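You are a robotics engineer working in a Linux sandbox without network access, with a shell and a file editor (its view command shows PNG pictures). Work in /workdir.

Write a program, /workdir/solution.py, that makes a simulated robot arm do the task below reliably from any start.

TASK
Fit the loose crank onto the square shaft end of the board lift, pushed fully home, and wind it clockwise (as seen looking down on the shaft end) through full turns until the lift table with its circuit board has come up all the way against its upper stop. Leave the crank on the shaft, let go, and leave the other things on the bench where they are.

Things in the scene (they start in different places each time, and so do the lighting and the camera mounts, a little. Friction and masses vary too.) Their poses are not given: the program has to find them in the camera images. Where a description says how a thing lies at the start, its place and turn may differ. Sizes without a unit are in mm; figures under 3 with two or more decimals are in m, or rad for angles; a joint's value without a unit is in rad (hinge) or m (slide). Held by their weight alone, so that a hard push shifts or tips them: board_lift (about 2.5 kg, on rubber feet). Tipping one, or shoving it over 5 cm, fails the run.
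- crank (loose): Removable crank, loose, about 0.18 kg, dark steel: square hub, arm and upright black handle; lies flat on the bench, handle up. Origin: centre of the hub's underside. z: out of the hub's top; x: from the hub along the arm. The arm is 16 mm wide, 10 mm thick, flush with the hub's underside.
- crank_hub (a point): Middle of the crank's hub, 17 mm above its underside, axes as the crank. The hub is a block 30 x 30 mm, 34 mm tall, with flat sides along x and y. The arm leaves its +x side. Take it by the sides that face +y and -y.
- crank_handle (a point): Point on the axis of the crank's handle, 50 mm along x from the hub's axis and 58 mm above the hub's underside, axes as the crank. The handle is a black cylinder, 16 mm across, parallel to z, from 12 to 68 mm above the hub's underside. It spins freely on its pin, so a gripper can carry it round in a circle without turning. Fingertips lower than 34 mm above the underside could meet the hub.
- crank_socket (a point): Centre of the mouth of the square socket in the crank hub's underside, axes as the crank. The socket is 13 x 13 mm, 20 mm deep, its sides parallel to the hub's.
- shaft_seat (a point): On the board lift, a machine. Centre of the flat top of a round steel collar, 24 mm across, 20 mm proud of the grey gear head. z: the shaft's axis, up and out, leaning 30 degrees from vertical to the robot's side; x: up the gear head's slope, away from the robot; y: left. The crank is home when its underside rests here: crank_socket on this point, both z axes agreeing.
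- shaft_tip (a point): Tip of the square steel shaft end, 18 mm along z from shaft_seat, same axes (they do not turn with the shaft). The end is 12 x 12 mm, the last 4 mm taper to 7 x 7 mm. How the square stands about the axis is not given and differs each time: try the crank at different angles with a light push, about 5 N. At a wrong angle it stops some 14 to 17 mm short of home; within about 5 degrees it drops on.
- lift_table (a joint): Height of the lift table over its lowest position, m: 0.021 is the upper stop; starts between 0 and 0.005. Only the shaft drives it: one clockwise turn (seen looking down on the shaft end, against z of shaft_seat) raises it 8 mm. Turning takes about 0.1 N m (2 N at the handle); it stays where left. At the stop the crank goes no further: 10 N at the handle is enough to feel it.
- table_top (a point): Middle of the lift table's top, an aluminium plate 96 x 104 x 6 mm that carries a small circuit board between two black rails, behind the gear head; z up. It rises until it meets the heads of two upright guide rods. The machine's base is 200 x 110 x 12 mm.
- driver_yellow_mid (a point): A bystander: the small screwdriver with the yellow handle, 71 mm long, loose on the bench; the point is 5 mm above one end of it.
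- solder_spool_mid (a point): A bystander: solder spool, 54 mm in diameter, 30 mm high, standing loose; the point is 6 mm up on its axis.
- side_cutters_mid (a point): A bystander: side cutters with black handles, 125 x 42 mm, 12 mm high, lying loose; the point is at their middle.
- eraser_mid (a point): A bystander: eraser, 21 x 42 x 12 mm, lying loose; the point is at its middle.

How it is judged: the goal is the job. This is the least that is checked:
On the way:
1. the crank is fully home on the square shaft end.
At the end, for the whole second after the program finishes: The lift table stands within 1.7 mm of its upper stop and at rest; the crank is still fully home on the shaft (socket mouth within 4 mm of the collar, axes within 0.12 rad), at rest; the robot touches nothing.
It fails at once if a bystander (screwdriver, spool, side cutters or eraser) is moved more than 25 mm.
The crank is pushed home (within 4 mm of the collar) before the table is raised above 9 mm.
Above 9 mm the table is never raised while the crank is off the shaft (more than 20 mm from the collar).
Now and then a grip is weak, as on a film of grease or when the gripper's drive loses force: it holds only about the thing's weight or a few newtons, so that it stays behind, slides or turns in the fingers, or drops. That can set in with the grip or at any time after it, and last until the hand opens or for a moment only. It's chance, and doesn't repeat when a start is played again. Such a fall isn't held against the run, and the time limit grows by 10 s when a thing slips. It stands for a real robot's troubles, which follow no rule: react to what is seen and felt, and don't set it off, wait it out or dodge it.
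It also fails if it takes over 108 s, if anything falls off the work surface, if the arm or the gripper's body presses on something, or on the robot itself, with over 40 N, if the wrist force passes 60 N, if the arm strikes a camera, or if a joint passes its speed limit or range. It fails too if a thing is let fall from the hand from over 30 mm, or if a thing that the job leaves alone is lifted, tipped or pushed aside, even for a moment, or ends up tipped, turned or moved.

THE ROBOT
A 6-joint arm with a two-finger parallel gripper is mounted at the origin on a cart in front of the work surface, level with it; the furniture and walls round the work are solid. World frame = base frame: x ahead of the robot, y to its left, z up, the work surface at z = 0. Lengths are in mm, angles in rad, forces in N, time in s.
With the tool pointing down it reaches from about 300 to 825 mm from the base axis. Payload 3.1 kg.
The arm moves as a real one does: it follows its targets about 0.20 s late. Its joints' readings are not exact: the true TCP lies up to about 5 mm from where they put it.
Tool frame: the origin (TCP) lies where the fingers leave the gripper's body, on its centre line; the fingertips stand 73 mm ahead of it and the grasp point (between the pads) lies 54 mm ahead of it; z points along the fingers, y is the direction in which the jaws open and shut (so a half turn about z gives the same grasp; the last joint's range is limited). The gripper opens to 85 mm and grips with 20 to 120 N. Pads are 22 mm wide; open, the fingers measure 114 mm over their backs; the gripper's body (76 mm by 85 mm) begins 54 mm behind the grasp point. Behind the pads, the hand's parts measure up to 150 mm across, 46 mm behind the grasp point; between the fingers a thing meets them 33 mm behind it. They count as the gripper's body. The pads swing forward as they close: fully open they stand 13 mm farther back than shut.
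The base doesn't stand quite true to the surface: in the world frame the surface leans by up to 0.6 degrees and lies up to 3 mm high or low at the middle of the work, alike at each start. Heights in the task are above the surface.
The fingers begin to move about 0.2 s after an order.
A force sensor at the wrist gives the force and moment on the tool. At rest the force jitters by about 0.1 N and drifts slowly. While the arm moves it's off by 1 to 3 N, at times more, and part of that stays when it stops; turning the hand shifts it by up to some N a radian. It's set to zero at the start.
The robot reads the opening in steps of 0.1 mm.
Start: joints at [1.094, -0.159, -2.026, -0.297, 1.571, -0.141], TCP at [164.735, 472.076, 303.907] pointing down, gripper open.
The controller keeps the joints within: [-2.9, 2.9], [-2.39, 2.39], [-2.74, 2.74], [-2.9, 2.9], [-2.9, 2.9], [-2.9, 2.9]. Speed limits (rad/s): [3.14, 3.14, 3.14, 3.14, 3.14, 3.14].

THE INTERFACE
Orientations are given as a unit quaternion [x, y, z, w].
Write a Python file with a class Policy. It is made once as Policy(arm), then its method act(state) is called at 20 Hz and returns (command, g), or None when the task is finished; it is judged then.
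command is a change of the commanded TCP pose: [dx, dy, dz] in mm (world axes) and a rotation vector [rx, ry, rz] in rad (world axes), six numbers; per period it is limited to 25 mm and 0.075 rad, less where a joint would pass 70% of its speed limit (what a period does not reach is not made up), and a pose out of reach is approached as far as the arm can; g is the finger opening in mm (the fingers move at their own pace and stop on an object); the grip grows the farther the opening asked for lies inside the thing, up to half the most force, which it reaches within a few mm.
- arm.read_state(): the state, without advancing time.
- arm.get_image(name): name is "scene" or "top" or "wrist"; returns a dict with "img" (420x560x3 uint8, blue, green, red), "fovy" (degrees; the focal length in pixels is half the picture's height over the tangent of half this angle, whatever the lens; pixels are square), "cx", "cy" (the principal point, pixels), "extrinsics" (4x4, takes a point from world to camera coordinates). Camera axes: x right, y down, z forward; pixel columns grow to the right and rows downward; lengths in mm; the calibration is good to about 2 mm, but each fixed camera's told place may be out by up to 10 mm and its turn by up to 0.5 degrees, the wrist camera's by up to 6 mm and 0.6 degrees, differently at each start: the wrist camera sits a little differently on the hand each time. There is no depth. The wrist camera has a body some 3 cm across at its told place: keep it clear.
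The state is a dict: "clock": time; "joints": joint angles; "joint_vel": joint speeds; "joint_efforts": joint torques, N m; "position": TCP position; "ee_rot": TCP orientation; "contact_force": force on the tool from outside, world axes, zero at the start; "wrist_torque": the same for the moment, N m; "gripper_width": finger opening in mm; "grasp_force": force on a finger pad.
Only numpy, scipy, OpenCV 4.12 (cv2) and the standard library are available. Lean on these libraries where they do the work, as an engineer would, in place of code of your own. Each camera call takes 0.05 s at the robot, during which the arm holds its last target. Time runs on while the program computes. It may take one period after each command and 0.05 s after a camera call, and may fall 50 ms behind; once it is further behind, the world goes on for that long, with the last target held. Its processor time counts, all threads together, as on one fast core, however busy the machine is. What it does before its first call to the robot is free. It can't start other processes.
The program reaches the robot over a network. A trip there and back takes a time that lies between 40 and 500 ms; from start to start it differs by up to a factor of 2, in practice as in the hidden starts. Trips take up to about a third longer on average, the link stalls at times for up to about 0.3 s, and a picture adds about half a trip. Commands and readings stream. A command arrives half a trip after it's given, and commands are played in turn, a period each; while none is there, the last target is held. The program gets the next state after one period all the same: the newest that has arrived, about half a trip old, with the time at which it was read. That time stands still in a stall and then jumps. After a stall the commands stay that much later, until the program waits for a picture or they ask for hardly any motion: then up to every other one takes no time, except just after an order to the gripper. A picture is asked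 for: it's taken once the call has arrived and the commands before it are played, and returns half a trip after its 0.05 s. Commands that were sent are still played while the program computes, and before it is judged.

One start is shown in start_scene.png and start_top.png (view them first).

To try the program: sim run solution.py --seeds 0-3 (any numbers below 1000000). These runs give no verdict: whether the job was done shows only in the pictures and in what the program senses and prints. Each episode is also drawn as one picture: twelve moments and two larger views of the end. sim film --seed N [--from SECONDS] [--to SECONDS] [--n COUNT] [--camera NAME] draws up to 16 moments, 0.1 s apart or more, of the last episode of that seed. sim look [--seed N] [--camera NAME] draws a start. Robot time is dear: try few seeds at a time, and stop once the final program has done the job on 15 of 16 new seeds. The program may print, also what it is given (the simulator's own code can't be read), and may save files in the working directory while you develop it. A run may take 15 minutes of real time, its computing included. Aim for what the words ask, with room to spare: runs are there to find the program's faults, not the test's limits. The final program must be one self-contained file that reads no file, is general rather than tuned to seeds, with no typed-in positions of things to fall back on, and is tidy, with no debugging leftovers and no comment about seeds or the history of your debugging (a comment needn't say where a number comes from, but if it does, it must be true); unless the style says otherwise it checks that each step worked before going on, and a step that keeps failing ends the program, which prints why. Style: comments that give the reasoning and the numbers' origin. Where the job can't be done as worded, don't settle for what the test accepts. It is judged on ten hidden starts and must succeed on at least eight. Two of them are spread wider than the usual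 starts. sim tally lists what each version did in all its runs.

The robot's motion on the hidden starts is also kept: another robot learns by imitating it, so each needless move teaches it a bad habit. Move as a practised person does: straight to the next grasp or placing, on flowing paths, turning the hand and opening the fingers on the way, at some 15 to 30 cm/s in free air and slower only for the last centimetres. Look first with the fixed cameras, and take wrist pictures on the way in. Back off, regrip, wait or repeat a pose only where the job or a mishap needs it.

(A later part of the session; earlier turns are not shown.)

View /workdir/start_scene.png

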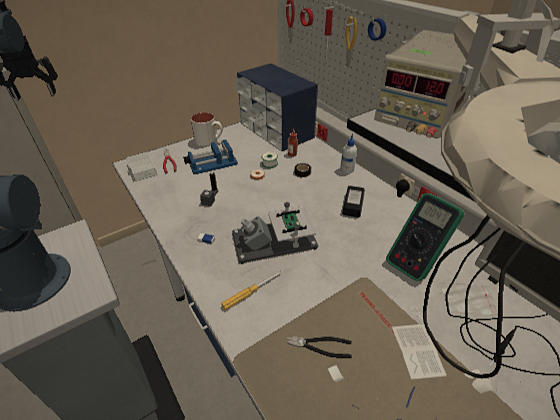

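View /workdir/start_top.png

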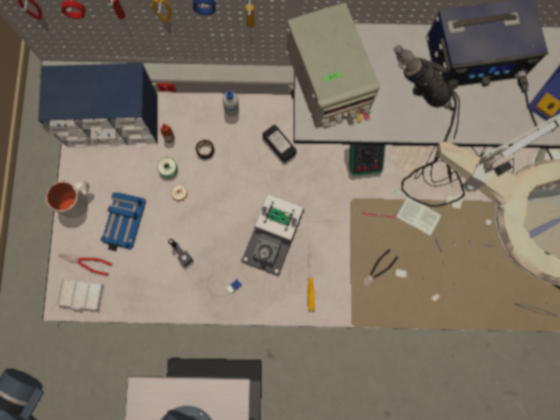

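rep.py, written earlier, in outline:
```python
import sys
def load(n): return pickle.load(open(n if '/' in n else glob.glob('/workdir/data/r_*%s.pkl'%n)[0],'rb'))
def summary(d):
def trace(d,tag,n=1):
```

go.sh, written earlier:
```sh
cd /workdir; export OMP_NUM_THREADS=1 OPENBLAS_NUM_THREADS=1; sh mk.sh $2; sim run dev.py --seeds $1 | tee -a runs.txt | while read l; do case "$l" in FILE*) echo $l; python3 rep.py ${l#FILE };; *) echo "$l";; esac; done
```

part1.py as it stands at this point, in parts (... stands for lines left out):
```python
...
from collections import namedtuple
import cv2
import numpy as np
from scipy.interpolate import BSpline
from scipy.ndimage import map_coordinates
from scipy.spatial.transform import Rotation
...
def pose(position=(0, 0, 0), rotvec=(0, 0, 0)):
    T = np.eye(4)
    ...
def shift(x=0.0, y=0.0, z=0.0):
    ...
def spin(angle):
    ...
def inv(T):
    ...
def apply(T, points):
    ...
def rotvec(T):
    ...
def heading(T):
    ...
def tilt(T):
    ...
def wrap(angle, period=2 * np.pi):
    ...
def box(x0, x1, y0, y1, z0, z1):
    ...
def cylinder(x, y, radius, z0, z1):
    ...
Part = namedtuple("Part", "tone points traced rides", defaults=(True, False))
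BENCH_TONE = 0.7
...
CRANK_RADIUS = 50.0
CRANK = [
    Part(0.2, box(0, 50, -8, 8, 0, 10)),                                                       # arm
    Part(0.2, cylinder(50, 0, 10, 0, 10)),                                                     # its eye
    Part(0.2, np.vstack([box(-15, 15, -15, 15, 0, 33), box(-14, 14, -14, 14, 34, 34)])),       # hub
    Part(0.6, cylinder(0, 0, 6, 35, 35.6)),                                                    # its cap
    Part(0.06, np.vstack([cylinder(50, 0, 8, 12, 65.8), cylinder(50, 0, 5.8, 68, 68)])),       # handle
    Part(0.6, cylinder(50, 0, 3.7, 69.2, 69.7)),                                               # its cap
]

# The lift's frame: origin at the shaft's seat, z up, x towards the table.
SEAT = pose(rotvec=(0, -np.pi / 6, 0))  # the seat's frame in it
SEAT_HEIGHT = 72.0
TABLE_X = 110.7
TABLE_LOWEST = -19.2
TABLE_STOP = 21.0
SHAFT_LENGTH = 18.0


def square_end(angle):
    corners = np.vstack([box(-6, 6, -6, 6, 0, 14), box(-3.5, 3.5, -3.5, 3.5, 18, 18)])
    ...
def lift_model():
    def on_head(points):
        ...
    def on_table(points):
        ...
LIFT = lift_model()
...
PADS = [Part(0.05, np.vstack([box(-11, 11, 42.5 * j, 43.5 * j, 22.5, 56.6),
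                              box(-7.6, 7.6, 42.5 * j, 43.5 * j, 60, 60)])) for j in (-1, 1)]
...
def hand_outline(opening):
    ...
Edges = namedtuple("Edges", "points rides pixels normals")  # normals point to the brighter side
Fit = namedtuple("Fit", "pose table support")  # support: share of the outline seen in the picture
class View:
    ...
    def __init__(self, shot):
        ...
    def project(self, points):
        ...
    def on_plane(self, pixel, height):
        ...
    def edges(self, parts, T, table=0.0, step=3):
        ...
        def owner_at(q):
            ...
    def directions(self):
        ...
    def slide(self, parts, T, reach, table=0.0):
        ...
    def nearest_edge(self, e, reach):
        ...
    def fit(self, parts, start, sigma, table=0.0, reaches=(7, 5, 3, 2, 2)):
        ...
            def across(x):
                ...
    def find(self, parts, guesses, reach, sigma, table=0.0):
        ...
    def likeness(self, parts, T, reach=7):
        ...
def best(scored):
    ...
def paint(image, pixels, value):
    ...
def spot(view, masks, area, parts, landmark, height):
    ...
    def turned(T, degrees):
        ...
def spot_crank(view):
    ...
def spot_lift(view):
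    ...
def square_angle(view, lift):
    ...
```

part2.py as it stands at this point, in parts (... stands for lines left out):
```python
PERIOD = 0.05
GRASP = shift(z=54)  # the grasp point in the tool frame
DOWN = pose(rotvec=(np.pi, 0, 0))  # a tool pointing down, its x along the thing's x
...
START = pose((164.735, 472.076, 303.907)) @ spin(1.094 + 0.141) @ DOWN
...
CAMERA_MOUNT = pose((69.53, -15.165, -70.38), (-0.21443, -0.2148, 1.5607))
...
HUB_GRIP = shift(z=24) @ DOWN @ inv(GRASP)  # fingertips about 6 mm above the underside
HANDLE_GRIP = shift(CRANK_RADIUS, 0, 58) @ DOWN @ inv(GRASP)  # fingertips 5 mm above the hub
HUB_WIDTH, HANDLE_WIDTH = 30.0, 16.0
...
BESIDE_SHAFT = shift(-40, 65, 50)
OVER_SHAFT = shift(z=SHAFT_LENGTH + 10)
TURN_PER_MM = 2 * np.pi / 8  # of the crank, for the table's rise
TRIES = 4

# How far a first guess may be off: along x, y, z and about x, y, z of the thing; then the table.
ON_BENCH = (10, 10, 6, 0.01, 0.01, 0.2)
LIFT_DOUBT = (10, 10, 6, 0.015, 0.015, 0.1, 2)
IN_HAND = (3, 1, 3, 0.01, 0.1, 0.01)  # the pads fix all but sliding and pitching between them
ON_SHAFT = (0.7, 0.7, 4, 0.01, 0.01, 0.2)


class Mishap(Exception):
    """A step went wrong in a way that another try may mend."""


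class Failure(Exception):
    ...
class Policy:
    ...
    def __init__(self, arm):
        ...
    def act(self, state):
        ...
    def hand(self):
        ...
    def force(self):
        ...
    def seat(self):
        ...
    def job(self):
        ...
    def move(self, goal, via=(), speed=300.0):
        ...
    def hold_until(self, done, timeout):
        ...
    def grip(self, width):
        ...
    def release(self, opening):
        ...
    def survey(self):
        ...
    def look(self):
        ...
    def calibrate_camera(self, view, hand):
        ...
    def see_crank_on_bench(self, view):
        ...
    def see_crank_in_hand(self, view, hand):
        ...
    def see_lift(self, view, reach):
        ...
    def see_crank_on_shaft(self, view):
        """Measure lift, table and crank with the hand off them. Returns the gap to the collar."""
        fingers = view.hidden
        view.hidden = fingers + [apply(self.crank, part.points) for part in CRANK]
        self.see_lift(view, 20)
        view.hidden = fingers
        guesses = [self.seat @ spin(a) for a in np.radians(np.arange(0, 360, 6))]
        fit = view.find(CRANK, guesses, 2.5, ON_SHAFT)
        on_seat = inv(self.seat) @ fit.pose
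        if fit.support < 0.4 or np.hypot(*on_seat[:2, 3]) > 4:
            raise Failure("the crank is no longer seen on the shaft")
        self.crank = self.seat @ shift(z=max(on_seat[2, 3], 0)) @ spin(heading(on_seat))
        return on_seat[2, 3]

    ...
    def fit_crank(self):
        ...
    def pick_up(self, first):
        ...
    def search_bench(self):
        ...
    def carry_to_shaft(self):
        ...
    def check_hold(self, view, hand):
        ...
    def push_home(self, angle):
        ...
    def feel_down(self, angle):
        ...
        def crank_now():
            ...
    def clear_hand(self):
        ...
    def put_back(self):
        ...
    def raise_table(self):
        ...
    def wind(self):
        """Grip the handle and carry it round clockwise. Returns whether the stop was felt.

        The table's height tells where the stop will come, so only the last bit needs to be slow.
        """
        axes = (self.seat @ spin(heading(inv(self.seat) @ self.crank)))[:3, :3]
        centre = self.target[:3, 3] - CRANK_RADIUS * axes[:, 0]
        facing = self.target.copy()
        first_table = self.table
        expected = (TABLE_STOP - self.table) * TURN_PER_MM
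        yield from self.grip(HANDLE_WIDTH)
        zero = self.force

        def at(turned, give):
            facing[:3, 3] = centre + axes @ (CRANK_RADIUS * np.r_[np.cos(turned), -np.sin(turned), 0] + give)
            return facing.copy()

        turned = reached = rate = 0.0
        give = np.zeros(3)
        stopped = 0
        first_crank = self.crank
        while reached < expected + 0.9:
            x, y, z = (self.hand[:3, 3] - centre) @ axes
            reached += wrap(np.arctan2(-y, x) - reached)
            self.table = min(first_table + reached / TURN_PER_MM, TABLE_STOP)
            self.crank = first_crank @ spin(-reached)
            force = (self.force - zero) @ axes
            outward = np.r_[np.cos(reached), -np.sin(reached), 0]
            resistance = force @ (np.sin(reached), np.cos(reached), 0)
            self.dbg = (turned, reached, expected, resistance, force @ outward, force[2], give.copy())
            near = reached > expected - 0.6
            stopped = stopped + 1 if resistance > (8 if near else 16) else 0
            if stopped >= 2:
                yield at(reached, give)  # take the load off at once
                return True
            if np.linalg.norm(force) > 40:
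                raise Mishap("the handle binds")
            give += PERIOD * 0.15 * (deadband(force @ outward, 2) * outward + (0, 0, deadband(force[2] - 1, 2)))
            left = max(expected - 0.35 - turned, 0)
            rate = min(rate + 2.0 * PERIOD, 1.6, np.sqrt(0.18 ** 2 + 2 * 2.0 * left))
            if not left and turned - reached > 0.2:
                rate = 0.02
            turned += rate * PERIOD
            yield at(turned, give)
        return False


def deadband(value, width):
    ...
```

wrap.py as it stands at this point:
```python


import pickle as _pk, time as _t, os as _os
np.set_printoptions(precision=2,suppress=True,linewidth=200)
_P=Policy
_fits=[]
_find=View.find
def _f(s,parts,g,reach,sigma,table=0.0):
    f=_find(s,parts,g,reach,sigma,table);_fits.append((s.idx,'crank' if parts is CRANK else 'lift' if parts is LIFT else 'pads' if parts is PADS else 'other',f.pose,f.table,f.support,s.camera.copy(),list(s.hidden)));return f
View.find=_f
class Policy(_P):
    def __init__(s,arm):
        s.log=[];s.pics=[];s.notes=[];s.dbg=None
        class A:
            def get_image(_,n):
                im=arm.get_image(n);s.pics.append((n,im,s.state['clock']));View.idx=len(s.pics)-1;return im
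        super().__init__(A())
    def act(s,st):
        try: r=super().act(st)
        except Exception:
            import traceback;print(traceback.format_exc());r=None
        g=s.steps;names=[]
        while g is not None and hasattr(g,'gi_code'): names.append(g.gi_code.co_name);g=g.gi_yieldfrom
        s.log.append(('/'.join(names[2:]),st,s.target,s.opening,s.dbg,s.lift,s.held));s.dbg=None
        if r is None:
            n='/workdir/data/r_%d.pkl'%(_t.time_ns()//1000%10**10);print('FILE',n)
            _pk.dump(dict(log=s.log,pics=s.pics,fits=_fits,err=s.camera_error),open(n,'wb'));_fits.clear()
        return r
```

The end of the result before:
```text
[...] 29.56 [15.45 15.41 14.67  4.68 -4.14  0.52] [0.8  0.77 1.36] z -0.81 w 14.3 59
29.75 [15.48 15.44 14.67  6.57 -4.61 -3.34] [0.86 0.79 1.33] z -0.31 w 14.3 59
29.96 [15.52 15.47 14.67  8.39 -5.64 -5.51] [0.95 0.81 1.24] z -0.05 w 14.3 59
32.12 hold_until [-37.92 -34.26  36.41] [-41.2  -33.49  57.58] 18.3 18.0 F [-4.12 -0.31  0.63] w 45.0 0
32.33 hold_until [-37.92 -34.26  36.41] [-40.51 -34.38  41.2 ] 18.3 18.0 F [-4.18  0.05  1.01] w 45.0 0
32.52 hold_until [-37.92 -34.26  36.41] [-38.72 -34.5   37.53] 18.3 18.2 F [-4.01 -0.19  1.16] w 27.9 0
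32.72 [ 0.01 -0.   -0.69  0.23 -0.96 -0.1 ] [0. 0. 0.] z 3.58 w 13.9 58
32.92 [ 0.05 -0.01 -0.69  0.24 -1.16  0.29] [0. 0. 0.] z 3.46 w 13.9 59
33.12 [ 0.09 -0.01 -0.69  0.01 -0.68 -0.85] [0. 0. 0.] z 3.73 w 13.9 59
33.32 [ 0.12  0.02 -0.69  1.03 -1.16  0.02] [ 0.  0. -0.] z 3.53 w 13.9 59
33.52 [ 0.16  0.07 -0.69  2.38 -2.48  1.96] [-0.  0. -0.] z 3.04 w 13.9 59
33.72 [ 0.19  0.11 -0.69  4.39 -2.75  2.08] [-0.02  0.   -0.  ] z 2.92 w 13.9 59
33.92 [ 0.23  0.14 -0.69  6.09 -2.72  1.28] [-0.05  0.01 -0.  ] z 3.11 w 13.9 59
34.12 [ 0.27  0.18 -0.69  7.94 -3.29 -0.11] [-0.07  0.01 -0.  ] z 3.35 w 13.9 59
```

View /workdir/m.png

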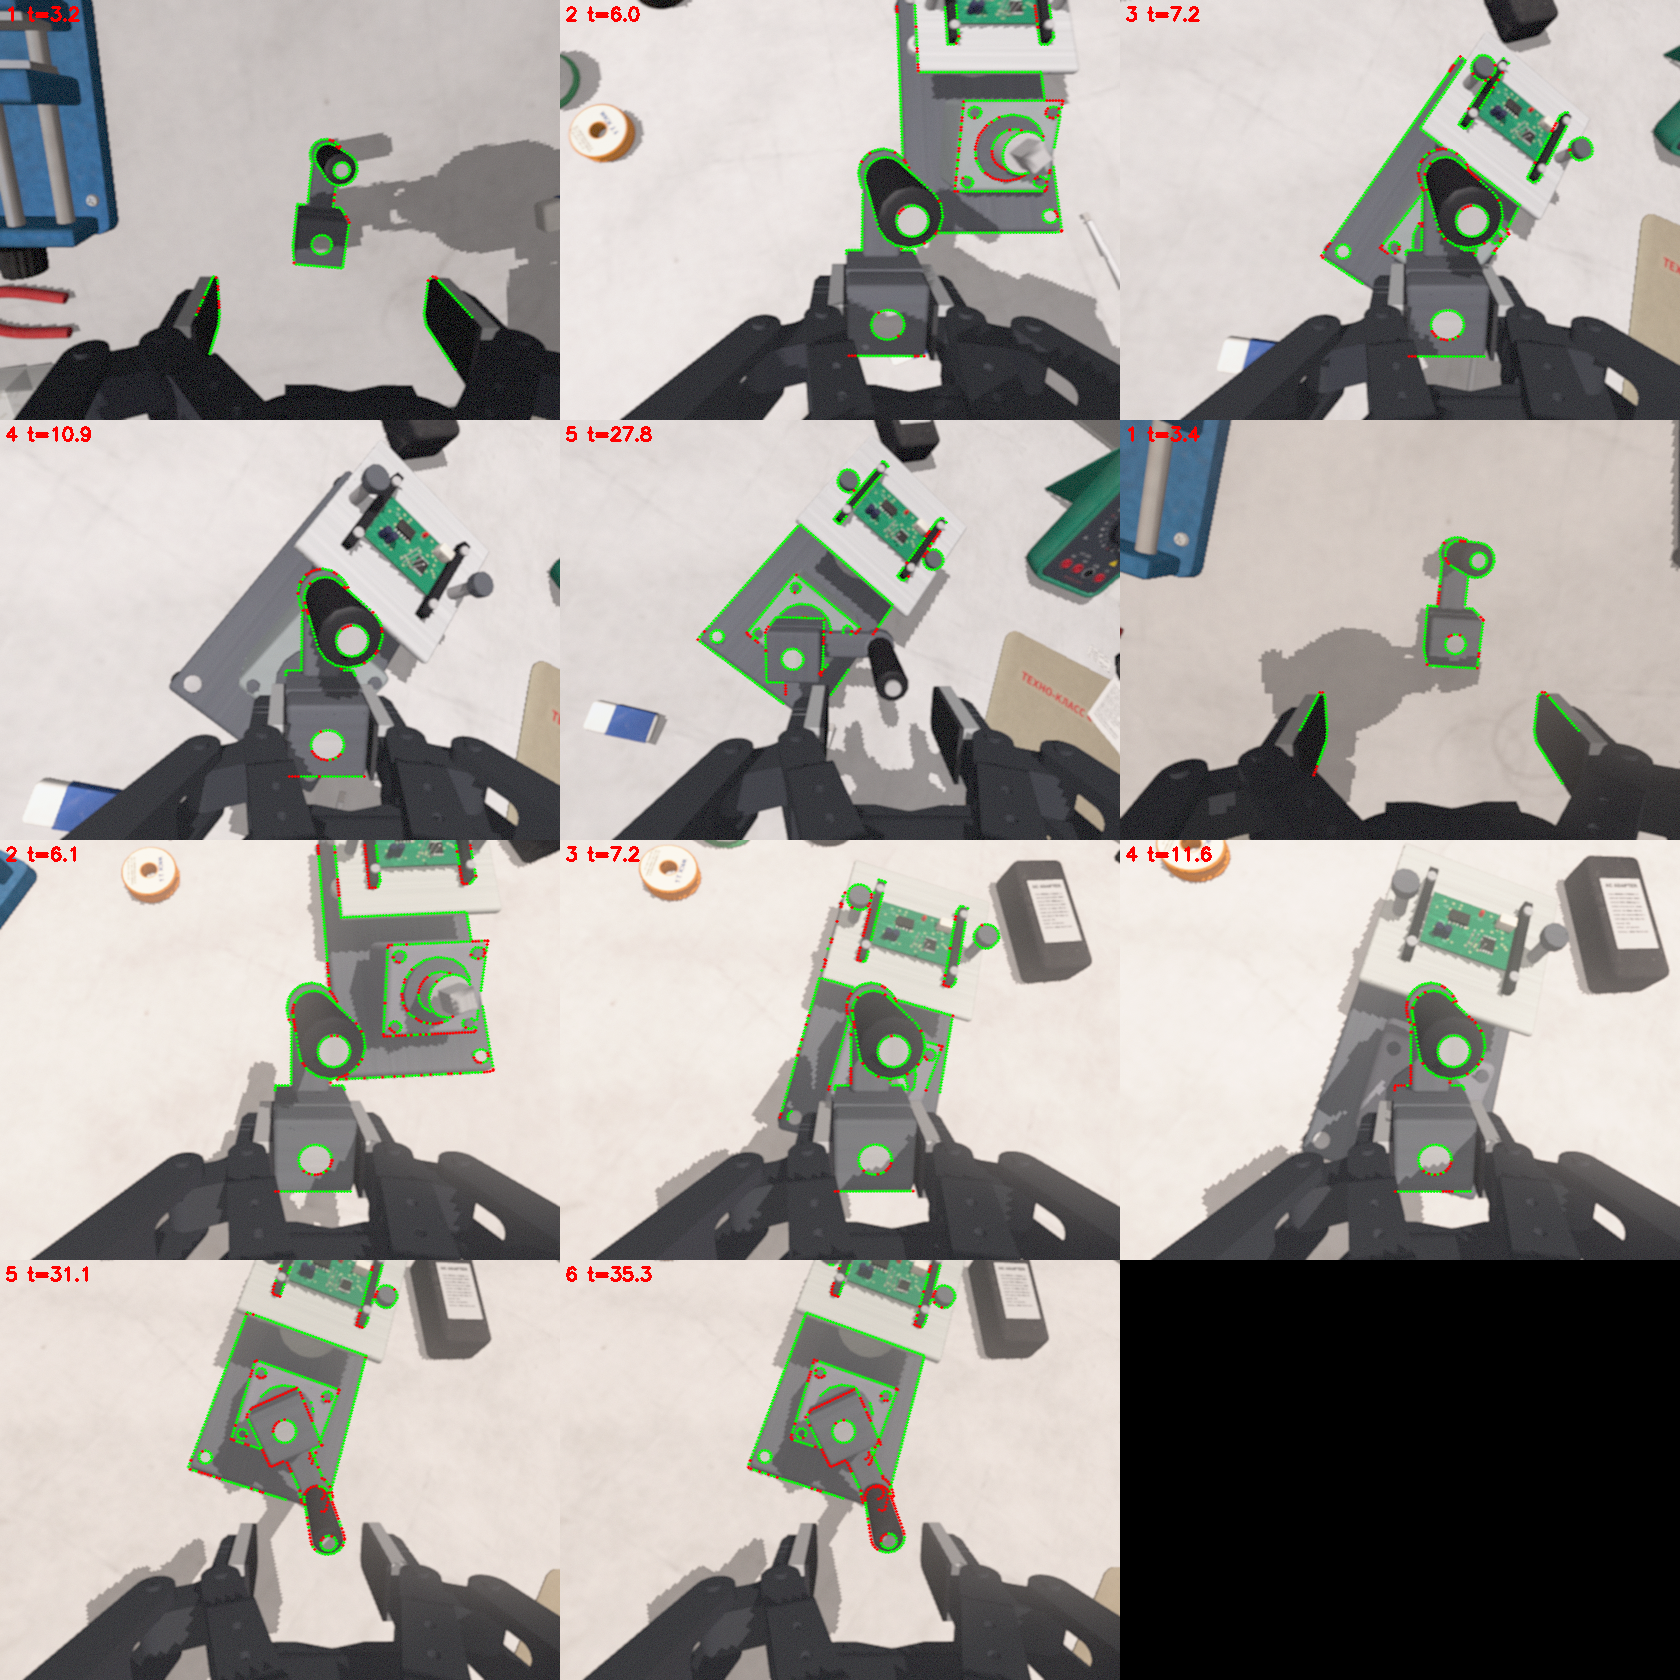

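```bash
cd /workdir; export OMP_NUM_THREADS=1 OPENBLAS_NUM_THREADS=1; cat > t8.py <<'E'
from rep import *
ims=[]
for n,pi in(('3757891',5),('6541986',5)):
    d=load(n);F={f[1]:f for f in d['fits'] if f[0]==pi};v=View(d['pics'][pi][1]);v.camera=F['crank'][5];v.hidden=F['crank'][6];L=F['lift'][2];S=L@SEAT;C=F['crank'][2]
    print(sp(inv(S)@C))
    C0=S@spin(heading(inv(S)@C))
    parts=[p._replace(traced=False,points=apply(inv(C0)@L,p.points+[0,0,21*p.rides]),rides=False) for p in LIFT]+CRANK
    for sig in(ON_SHAFT,(.4,.4,3,.03,.03,.2)):
      for P in (CRANK,parts):
        f=v.fit(P,C0,sig,reaches=(4,3,2,2));print(sp(inv(S)@f.pose),tilt(inv(S)@f.pose),f.support)
    ims+=[around(draw(v,CRANK,T,k=5),v,apply(C,[25,0,30]),90,5) for T in(C,f.pose)]
tile(ims,2)
E
python3 t8.py
```

View /workdir/m.png

```text
[-0.87 -0.26  2.89] [   1.98    0.22 -137.51]
[-0.2   0.2   3.96] [   2.49    0.38 -137.6 ] 0.034091062266586224 0.7352941176470589
[-0.87 -0.2   2.96] [   1.92    0.34 -137.69] 0.026401287399124125 0.8188405797101449
[-0.17  0.24  2.61] [   4.18    0.96 -137.66] 0.05814237135596216 0.806930693069307
[-0.43  0.14  2.47] [   3.73    0.89 -137.62] 0.051984678124041006 0.9333333333333333
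[ 0.23 -0.39  0.42] [  -0.37   -0.11 -141.53]
[ 0.1  -0.38  0.12] [  -0.36   -0.04 -141.5 ] 0.00486611276929176 0.8494623655913979
[ 0.   -0.33 -0.9 ] [   0.06    0.09 -141.42] 0.0014252210876333955 0.975609756097561
[ 0.09 -0.28  0.48] [  -0.74    0.19 -141.42] 0.010260419141135487 0.8478260869565217
[ 0.01 -0.2  -1.  ] [   0.26    0.39 -141.2 ] 0.006328580429352143 0.9512195121951219
```

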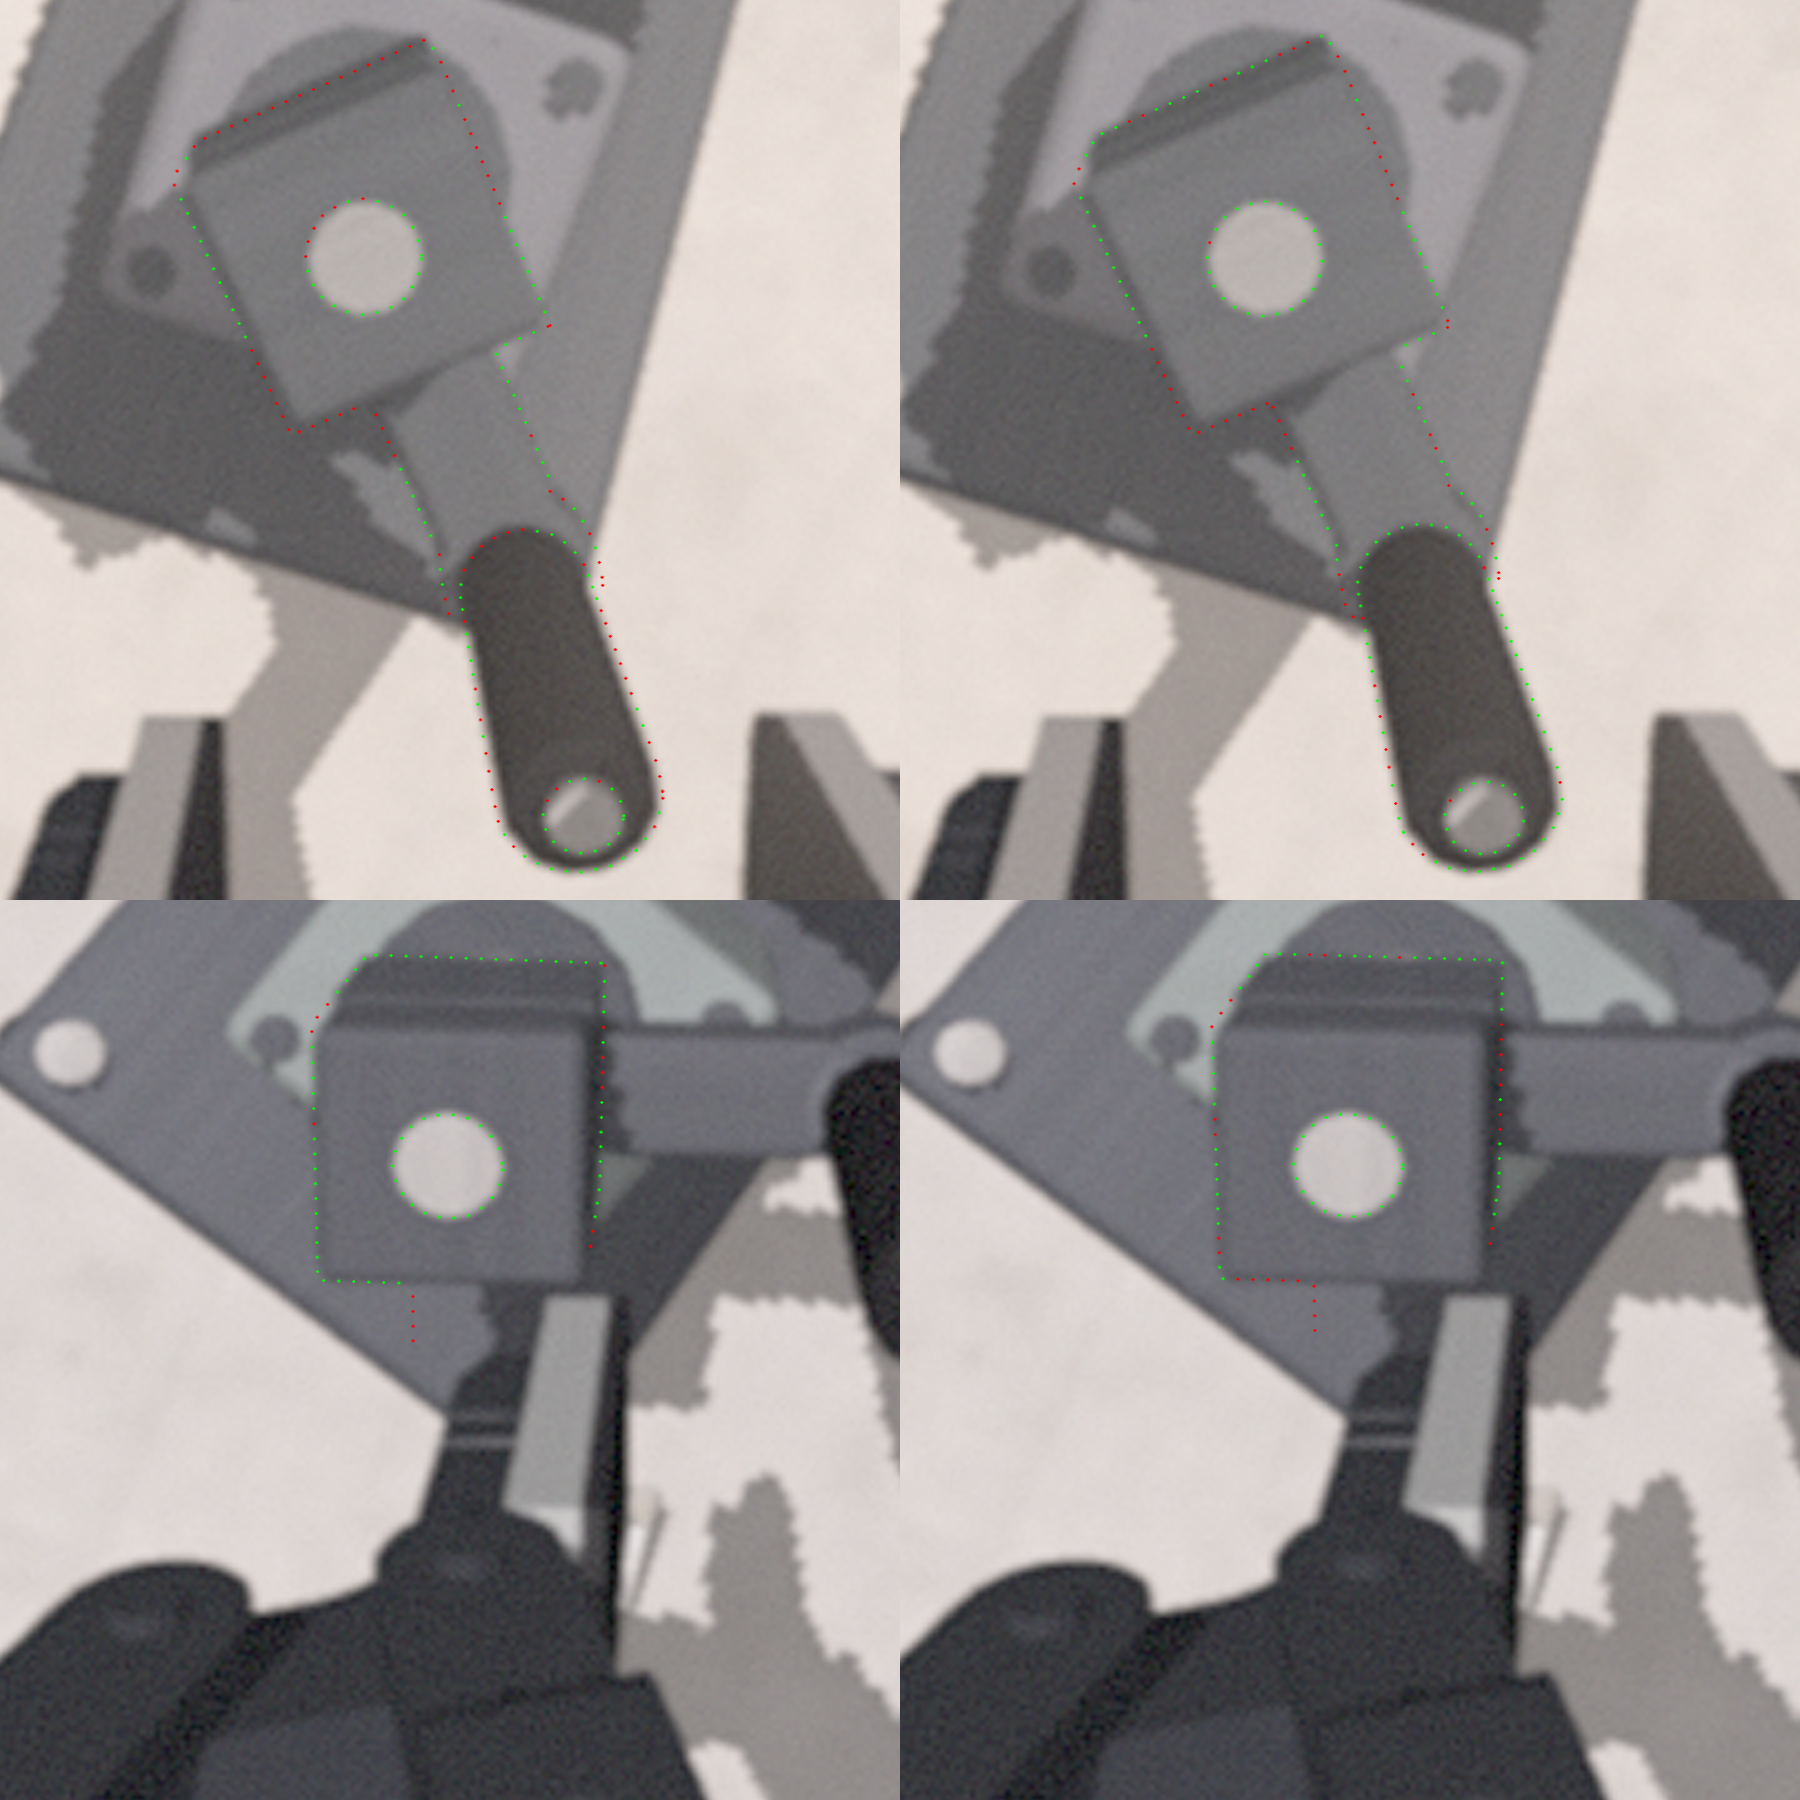

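```bash
cd /workdir; export OMP_NUM_THREADS=1 OPENBLAS_NUM_THREADS=1; cat > ed.py <<'E'
def ed(f,*pairs):
    s=open(f).read()
    for a,b in zip(pairs[::2],pairs[1::2]):
        assert s.count(a)==1,(s.count(a),a)
        s=s.replace(a,b)
    open(f,'w').write(s)
def between(f,a,b,new):
    s=open(f).read();i=s.index(a);j=s.index(b,i) if b else len(s);open(f,'w').write(s[:i]+new+s[j:])
E
python3 - <<'E'
from ed import *
ed('part1.py','TABLE_LOWEST = -19.2','TABLE_LOWEST = -18.55')
between('part2.py','        guesses = [self.seat @ spin(a) for a in np.radians(np.arange(0, 360, 6))]','        on_seat = inv(self.seat) @ fit.pose','''        # The lift is drawn behind the crank, so that dark-on-dark edges are left out.
        backdrop = [Part(p.tone, apply(inv(self.crank) @ self.lift, p.points + (0, 0, p.rides * self.table)), False)
                    for p in LIFT]
        _, start = best(view.slide(CRANK, self.crank @ spin(a), 2) for a in np.radians(np.arange(-30, 43, 3)))
        backdrop = [p._replace(points=apply(inv(start) @ self.crank, p.points)) for p in backdrop]
        start = self.seat @ spin(heading(inv(self.seat) @ start))
        fit = view.find(backdrop + CRANK, [start], 1, ON_SHAFT)
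''')
between('part2.py','        # The lift is drawn behind','        on_seat = inv(self.seat) @ fit.pose','''        expected = self.seat @ spin(heading(inv(self.seat) @ self.crank))
        _, turn = best((view.slide(CRANK, expected @ spin(a), 2.5)[0], a) for a in np.radians(np.arange(-30, 43, 3)))
        start = expected @ spin(turn)
        # The lift is drawn behind the crank, so that edges of dark on dark are left out.
        backdrop = [Part(p.tone, apply(inv(start) @ self.lift, p.points + (0, 0, p.rides * self.table)), False)
                    for p in LIFT]
        fit = view.fit(backdrop + CRANK, start, ON_SHAFT)
''')
ed('part2.py','ON_SHAFT = (0.7, 0.7, 4, 0.01, 0.01, 0.2)','ON_SHAFT = (0.3, 0.3, 3, 0.03, 0.03, 0.2)',
'''resistance > (8 if near else 16)''','resistance > (7 if near else 12)',
'''            left = max(expected - 0.35 - turned, 0)
            rate = min(rate + 2.0 * PERIOD, 1.6, np.sqrt(0.18 ** 2 + 2 * 2.0 * left))
            if not left and turned - reached > 0.2:
                rate = 0.02
''','''            give[2] = np.clip(give[2], -1.5, 0.5)
            left = max(expected - 0.3 - turned, 0)
            rate = min(rate + 3.0 * PERIOD, 1.8, np.sqrt(0.35 ** 2 + 2 * 2.0 * left))
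            if turned > expected and turned - reached > 0.3:
                rate = 0.0
''','expected = (TABLE_STOP - self.table) * TURN_PER_MM','expected = max(TABLE_STOP - self.table, 0) * TURN_PER_MM')
ed('wrap.py','class Policy(_P):','''_fit=View.fit
def _g(s,parts,start,sigma,*a,**k):
    f=_fit(s,parts,start,sigma,*a,**k)
    if sigma is ON_SHAFT: _fits.append((s.idx,'crank',f.pose,0,f.support,s.camera.copy(),list(s.hidden)))
    return f
View.fit=_g
class Policy(_P):''')
E
cat > extra.py <<'E'

_Q=Policy
class Policy(_Q):
    def job(s):
        yield from _Q.job(s)
        s.opening=85.0
        yield from s.move(s.lift@shift(45,0,130)@pose(rotvec=(0,.2,0))@DOWN@inv(GRASP),[apply(s.seat,(0,0,170))])
        yield from s.hold_until(lambda:False,.4)
        v,h=s.look();print('OBLIQUE gap %.2f table %.2f'%(s.see_crank_on_shaft(v),s.table),'tilt %.3f'%tilt(inv(s.seat)@_fits[-1][2]))
E
sh go.sh 1,3,4 extra.py
```

```text
seed 1: ran (29.03 s, 0.32 s of it while the program computed)
peaks (forces smoothed over 0.04 s; joint_speed as a share of its limit): {'wrist_N': 12.0, 'joint_speed': 0.44}
printed:
Done: stop felt, table seen at 21.2 mm, crank 2.3 mm off the collar
OBLIQUE gap 0.57 table 17.78 tilt 0.048
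FILE /workdir/data/r_4593995110.pkl
move@0.0 hold_until@4.4 move@5.0 feel_down@7.2 hold_until@11.6 move@12.3 hold_until@13.0 wind@13.7 hold_until@24.5 move@24.9 @25.6
cam [0.73 4.36 2.09] q range [-0.73 -0.41 -2.53 -1.57  1.47 -1.29] [ 1.09  0.5  -1.5  -0.13  2.02 -0.13]
  pic 1 pads 0.94 [454.97  31.2  162.39] [-179.63  -10.65    0.09] 
  pic 1 crank 0.92 [466.01   9.67  -1.82] [0.66 0.5  2.92] rel [  7.83 -18.47 -84.1 ] [ 0.64  0.41 -3.86]
  pic 2 crank 0.92 [ 490.29 -111.29   91.23] [  4.19 -26.63  14.62] rel [-1.46 -0.18 -0.63] [ 0.15  0.07 -0.14]
  pic 2 lift 0.82 [ 573.98 -171.62   70.43] [ 0.67  0.34 18.01] table 2.05
  pic 3 crank 0.91 [ 551.5  -166.62  100.06] [  1.41 -30.33  32.52] rel [-1.44 -0.04 -0.74] [ 0.29  0.04 -0.09]
  pic 3 lift 0.88 [ 574.27 -171.69   70.73] [ 0.85  0.28 18.04] table 1.65
  pic 4 crank 0.88 [ 574.85 -172.11   70.82] [  0.87 -30.4   34.82] rel [-1.43  0.05 -0.67] [ 0.36  0.06 -0.09]
  pic 5 lift 0.88 [ 573.39 -170.34   70.75] [ 0.64  0.39 17.46] table 21.20
  pic 5 crank 0.95 [ 572.01 -170.67   72.59] [  38.64   -5.54 -116.51] rel [ 42.35  13.46 -69.1 ] [   3.78    0.28 -156.87]
  pic 6 lift 0.75 [ 572.05 -171.05   71.49] [ 0.7   0.29 17.35] table 17.78
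  pic 6 crank 0.87 [ 571.65 -171.09   71.91] [  38.12   -4.81 -117.28] rel [ -19.21   -0.86 -111.2 ] [  52.33  -17.41 -129.74]
wind: reached-expected 0.27  tang 0.0..4.6 rad -7.6..7.3 ax -6.0..9.0 give [0.8  0.59 0.49]
seed 3: ran (42.66 s, 0.35 s of it while the program computed)
peaks (forces smoothed over 0.04 s; joint_speed as a share of its limit): {'wrist_N': 21.21, 'joint_speed': 0.33}
printed:
Taking the handle again: table at 21.1 mm, crank 3.2 mm off the collar
Taking the handle again: table at 21.0 mm, crank 2.9 mm off the collar
Taking the handle again: table at 20.9 mm, crank 3.0 mm off the collar
Taking the handle again: table at 20.9 mm, crank 2.9 mm off the collar
Taking the handle again: table at 21.0 mm, crank 2.8 mm off the collar
Giving up: the table could not be wound to its stop
FILE /workdir/data/r_4608722816.pkl
move@0.0 hold_until@4.5 move@5.0 feel_down@7.2 hold_until@11.0 move@11.6 hold_until@12.3 wind@12.9 hold_until@23.7 move@24.1 hold_until@25.5 wind@26.1 hold_until@27.7 move@28.1 hold_until@29.6 wind@30.2 hold_until@31.9 move@32.2 hold_until@33.8 wind@34.4 hold_until@36.0 move@36.4 hold_until@37.9 wind@38.5 hold_until@40.0 move@40.4 @41.0
cam [-1.89  0.15  3.69] q range [-0.86 -0.5  -2.72 -1.76  1.57 -0.66] [ 1.09  0.43 -2.03 -0.29  1.99 -0.14]
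  pic 1 pads 0.95 [449.77 -24.82 163.66] [-175.85  -38.14    0.06] 
  pic 1 crank 0.95 [449.71 -24.86  -1.93] [ 0.5   0.25 24.24] rel [  1.88  -0.04 -83.9 ] [ 0.47  0.11 -0.23]
  pic 2 crank 0.92 [ 426.39 -137.24   92.26] [  0.81 -26.92   4.07] rel [-0.91 -0.13 -0.49] [ 0.23  0.27 -0.11]
  pic 2 lift 0.87 [ 483.71 -217.92   69.71] [0.83 0.12 3.35] table 0.20
  pic 3 crank 0.87 [ 460.35 -205.2    99.07] [  5.59 -29.43 -11.53] rel [-0.89  0.03 -0.46] [ 0.32  0.28 -0.14]
  pic 3 lift 0.96 [ 483.95 -217.24   70.16] [ 0.98 -0.18  3.27] table 0.01
  pic 4 crank 0.89 [ 484.02 -217.6    70.73] [  6.67 -29.56 -15.46] rel [-0.95  0.03 -0.44] [ 0.29  0.38 -0.18]
  pic 5 lift 0.93 [ 485.74 -215.51   69.56] [1.   0.   2.65] table 21.14
  pic 5 crank 0.91 [ 484.14 -215.65   72.31] [-39.19 -14.38 133.36] rel [ 37.19 -29.74 -69.68] [ -4.38   1.53 154.39]
  pic 6 lift 0.94 [ 488.87 -215.38   69.49] [ 1.   -0.03  2.33] table 21.02
  pic 6 crank 0.87 [ 487.46 -215.43   72.03] [-39.3  -14.52 133.16] rel [ 38.61 -32.19 -73.9 ] [ -4.48   1.37 154.22]
  pic 7 lift 0.94 [ 492.72 -215.3    69.53] [1.04 0.04 1.88] table 20.86
  pic 7 crank 0.93 [ 491.2  -215.33   72.1 ] [-39.18 -14.16 132.9 ] rel [ 38.92 -33.17 -73.62] [ -4.5    1.83 153.98]
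  pic 8 lift 0.93 [ 496.2  -215.27   69.56] [1.   0.07 1.59] table 20.90
  pic 8 crank 0.93 [ 494.73 -215.33   72.04] [-39.31 -14.01 132.62] rel [ 38.84 -33.49 -73.49] [ -4.75   2.02 153.76]
  pic 9 lift 0.94 [ 498.96 -215.34   69.52] [0.96 0.05 1.37] table 21.03
  pic 9 crank 0.91 [ 497.53 -215.29   71.95] [-39.17 -14.41 132.22] rel [ 38.94 -33.17 -73.01] [ -4.68   1.7  153.32]
wind: reached-expected 0.18  tang -0.6..2.0 rad -1.2..8.2 ax -2.6..9.5 give [ 0.66 -0.08  0.5 ]
seed 4: ran (27.62 s, 0.31 s of it while the program computed)
peaks (forces smoothed over 0.04 s; joint_speed as a share of its limit): {'wrist_N': 17.58, 'joint_speed': 0.48}
printed:
Done: stop felt, table seen at 21.0 mm, crank -0.0 mm off the collar
OBLIQUE gap -0.15 table 19.43 tilt 0.023
FILE /workdir/data/r_4593709265.pkl
move@0.0 hold_until@4.2 move@4.9 feel_down@7.6 hold_until@11.4 move@12.1 hold_until@12.8 wind@13.3 hold_until@22.9 move@23.3 @23.9
cam [-2.87  0.28 -3.44] q range [-0.63 -0.36 -2.48 -1.86  1.54 -0.99] [ 1.09  0.59 -1.41 -0.06  1.74 -0.09]
  pic 1 pads 0.94 [472.15  60.52 157.  ] [-171.96  -53.09    0.08] 
  pic 1 crank 0.95 [479.4   50.56  -1.98] [ 0.44  0.51 35.31] rel [  3.35 -12.16 -84.41] [0.52 0.31 1.  ]
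  pic 2 crank 0.95 [ 516.37 -116.12   92.01] [ -4.17 -27.7  -13.29] rel [-0.08 -0.08  0.56] [ 0.07 -0.07 -0.03]
  pic 2 lift 0.87 [ 565.86 -210.9    70.22] [  0.53   0.39 -16.66] table 2.68
  pic 3 crank 0.92 [ 549.27 -195.21  100.41] [-12.51 -27.27  18.06] rel [-0.09 -0.05  0.38] [ 0.23 -0.1   0.2 ]
  pic 3 lift 0.94 [ 565.85 -211.09   70.41] [  0.48   0.42 -16.75] table 2.74
  pic 4 crank 0.91 [ 566.36 -211.34   70.55] [-13.75 -26.44  22.33] rel [-0.07  0.07  0.46] [ 0.28 -0.09  0.14]
  pic 5 lift 0.97 [ 564.65 -210.23   70.03] [  0.53   0.32 -16.92] table 20.97
  pic 5 crank 0.94 [ 564.64 -210.22   69.97] [  9.99 -29.23 -67.21] rel [  2.57  53.86 -71.86] [  0.64   0.91 -91.59]
  pic 6 lift 0.87 [ 564.36 -209.72   71.22] [  0.68   0.34 -17.02] table 19.43
  pic 6 crank 0.84 [ 564.27 -209.5    70.96] [ 10.77 -30.91 -66.96] rel [ -18.03    0.24 -111.38] [ 19.49 -39.48 -49.08]
wind: reached-expected -0.06  tang -0.9..4.4 rad -5.3..14.3 ax -8.0..15.8 give [ 0.69 -0.96  0.26]
seed 1 drawn, picture: /workdir/pics/film_9_1.png
seed 3 drawn, picture: /workdir/pics/film_9_3.png
seed 4 drawn, picture: /workdir/pics/film_9_4.png
3 run
```

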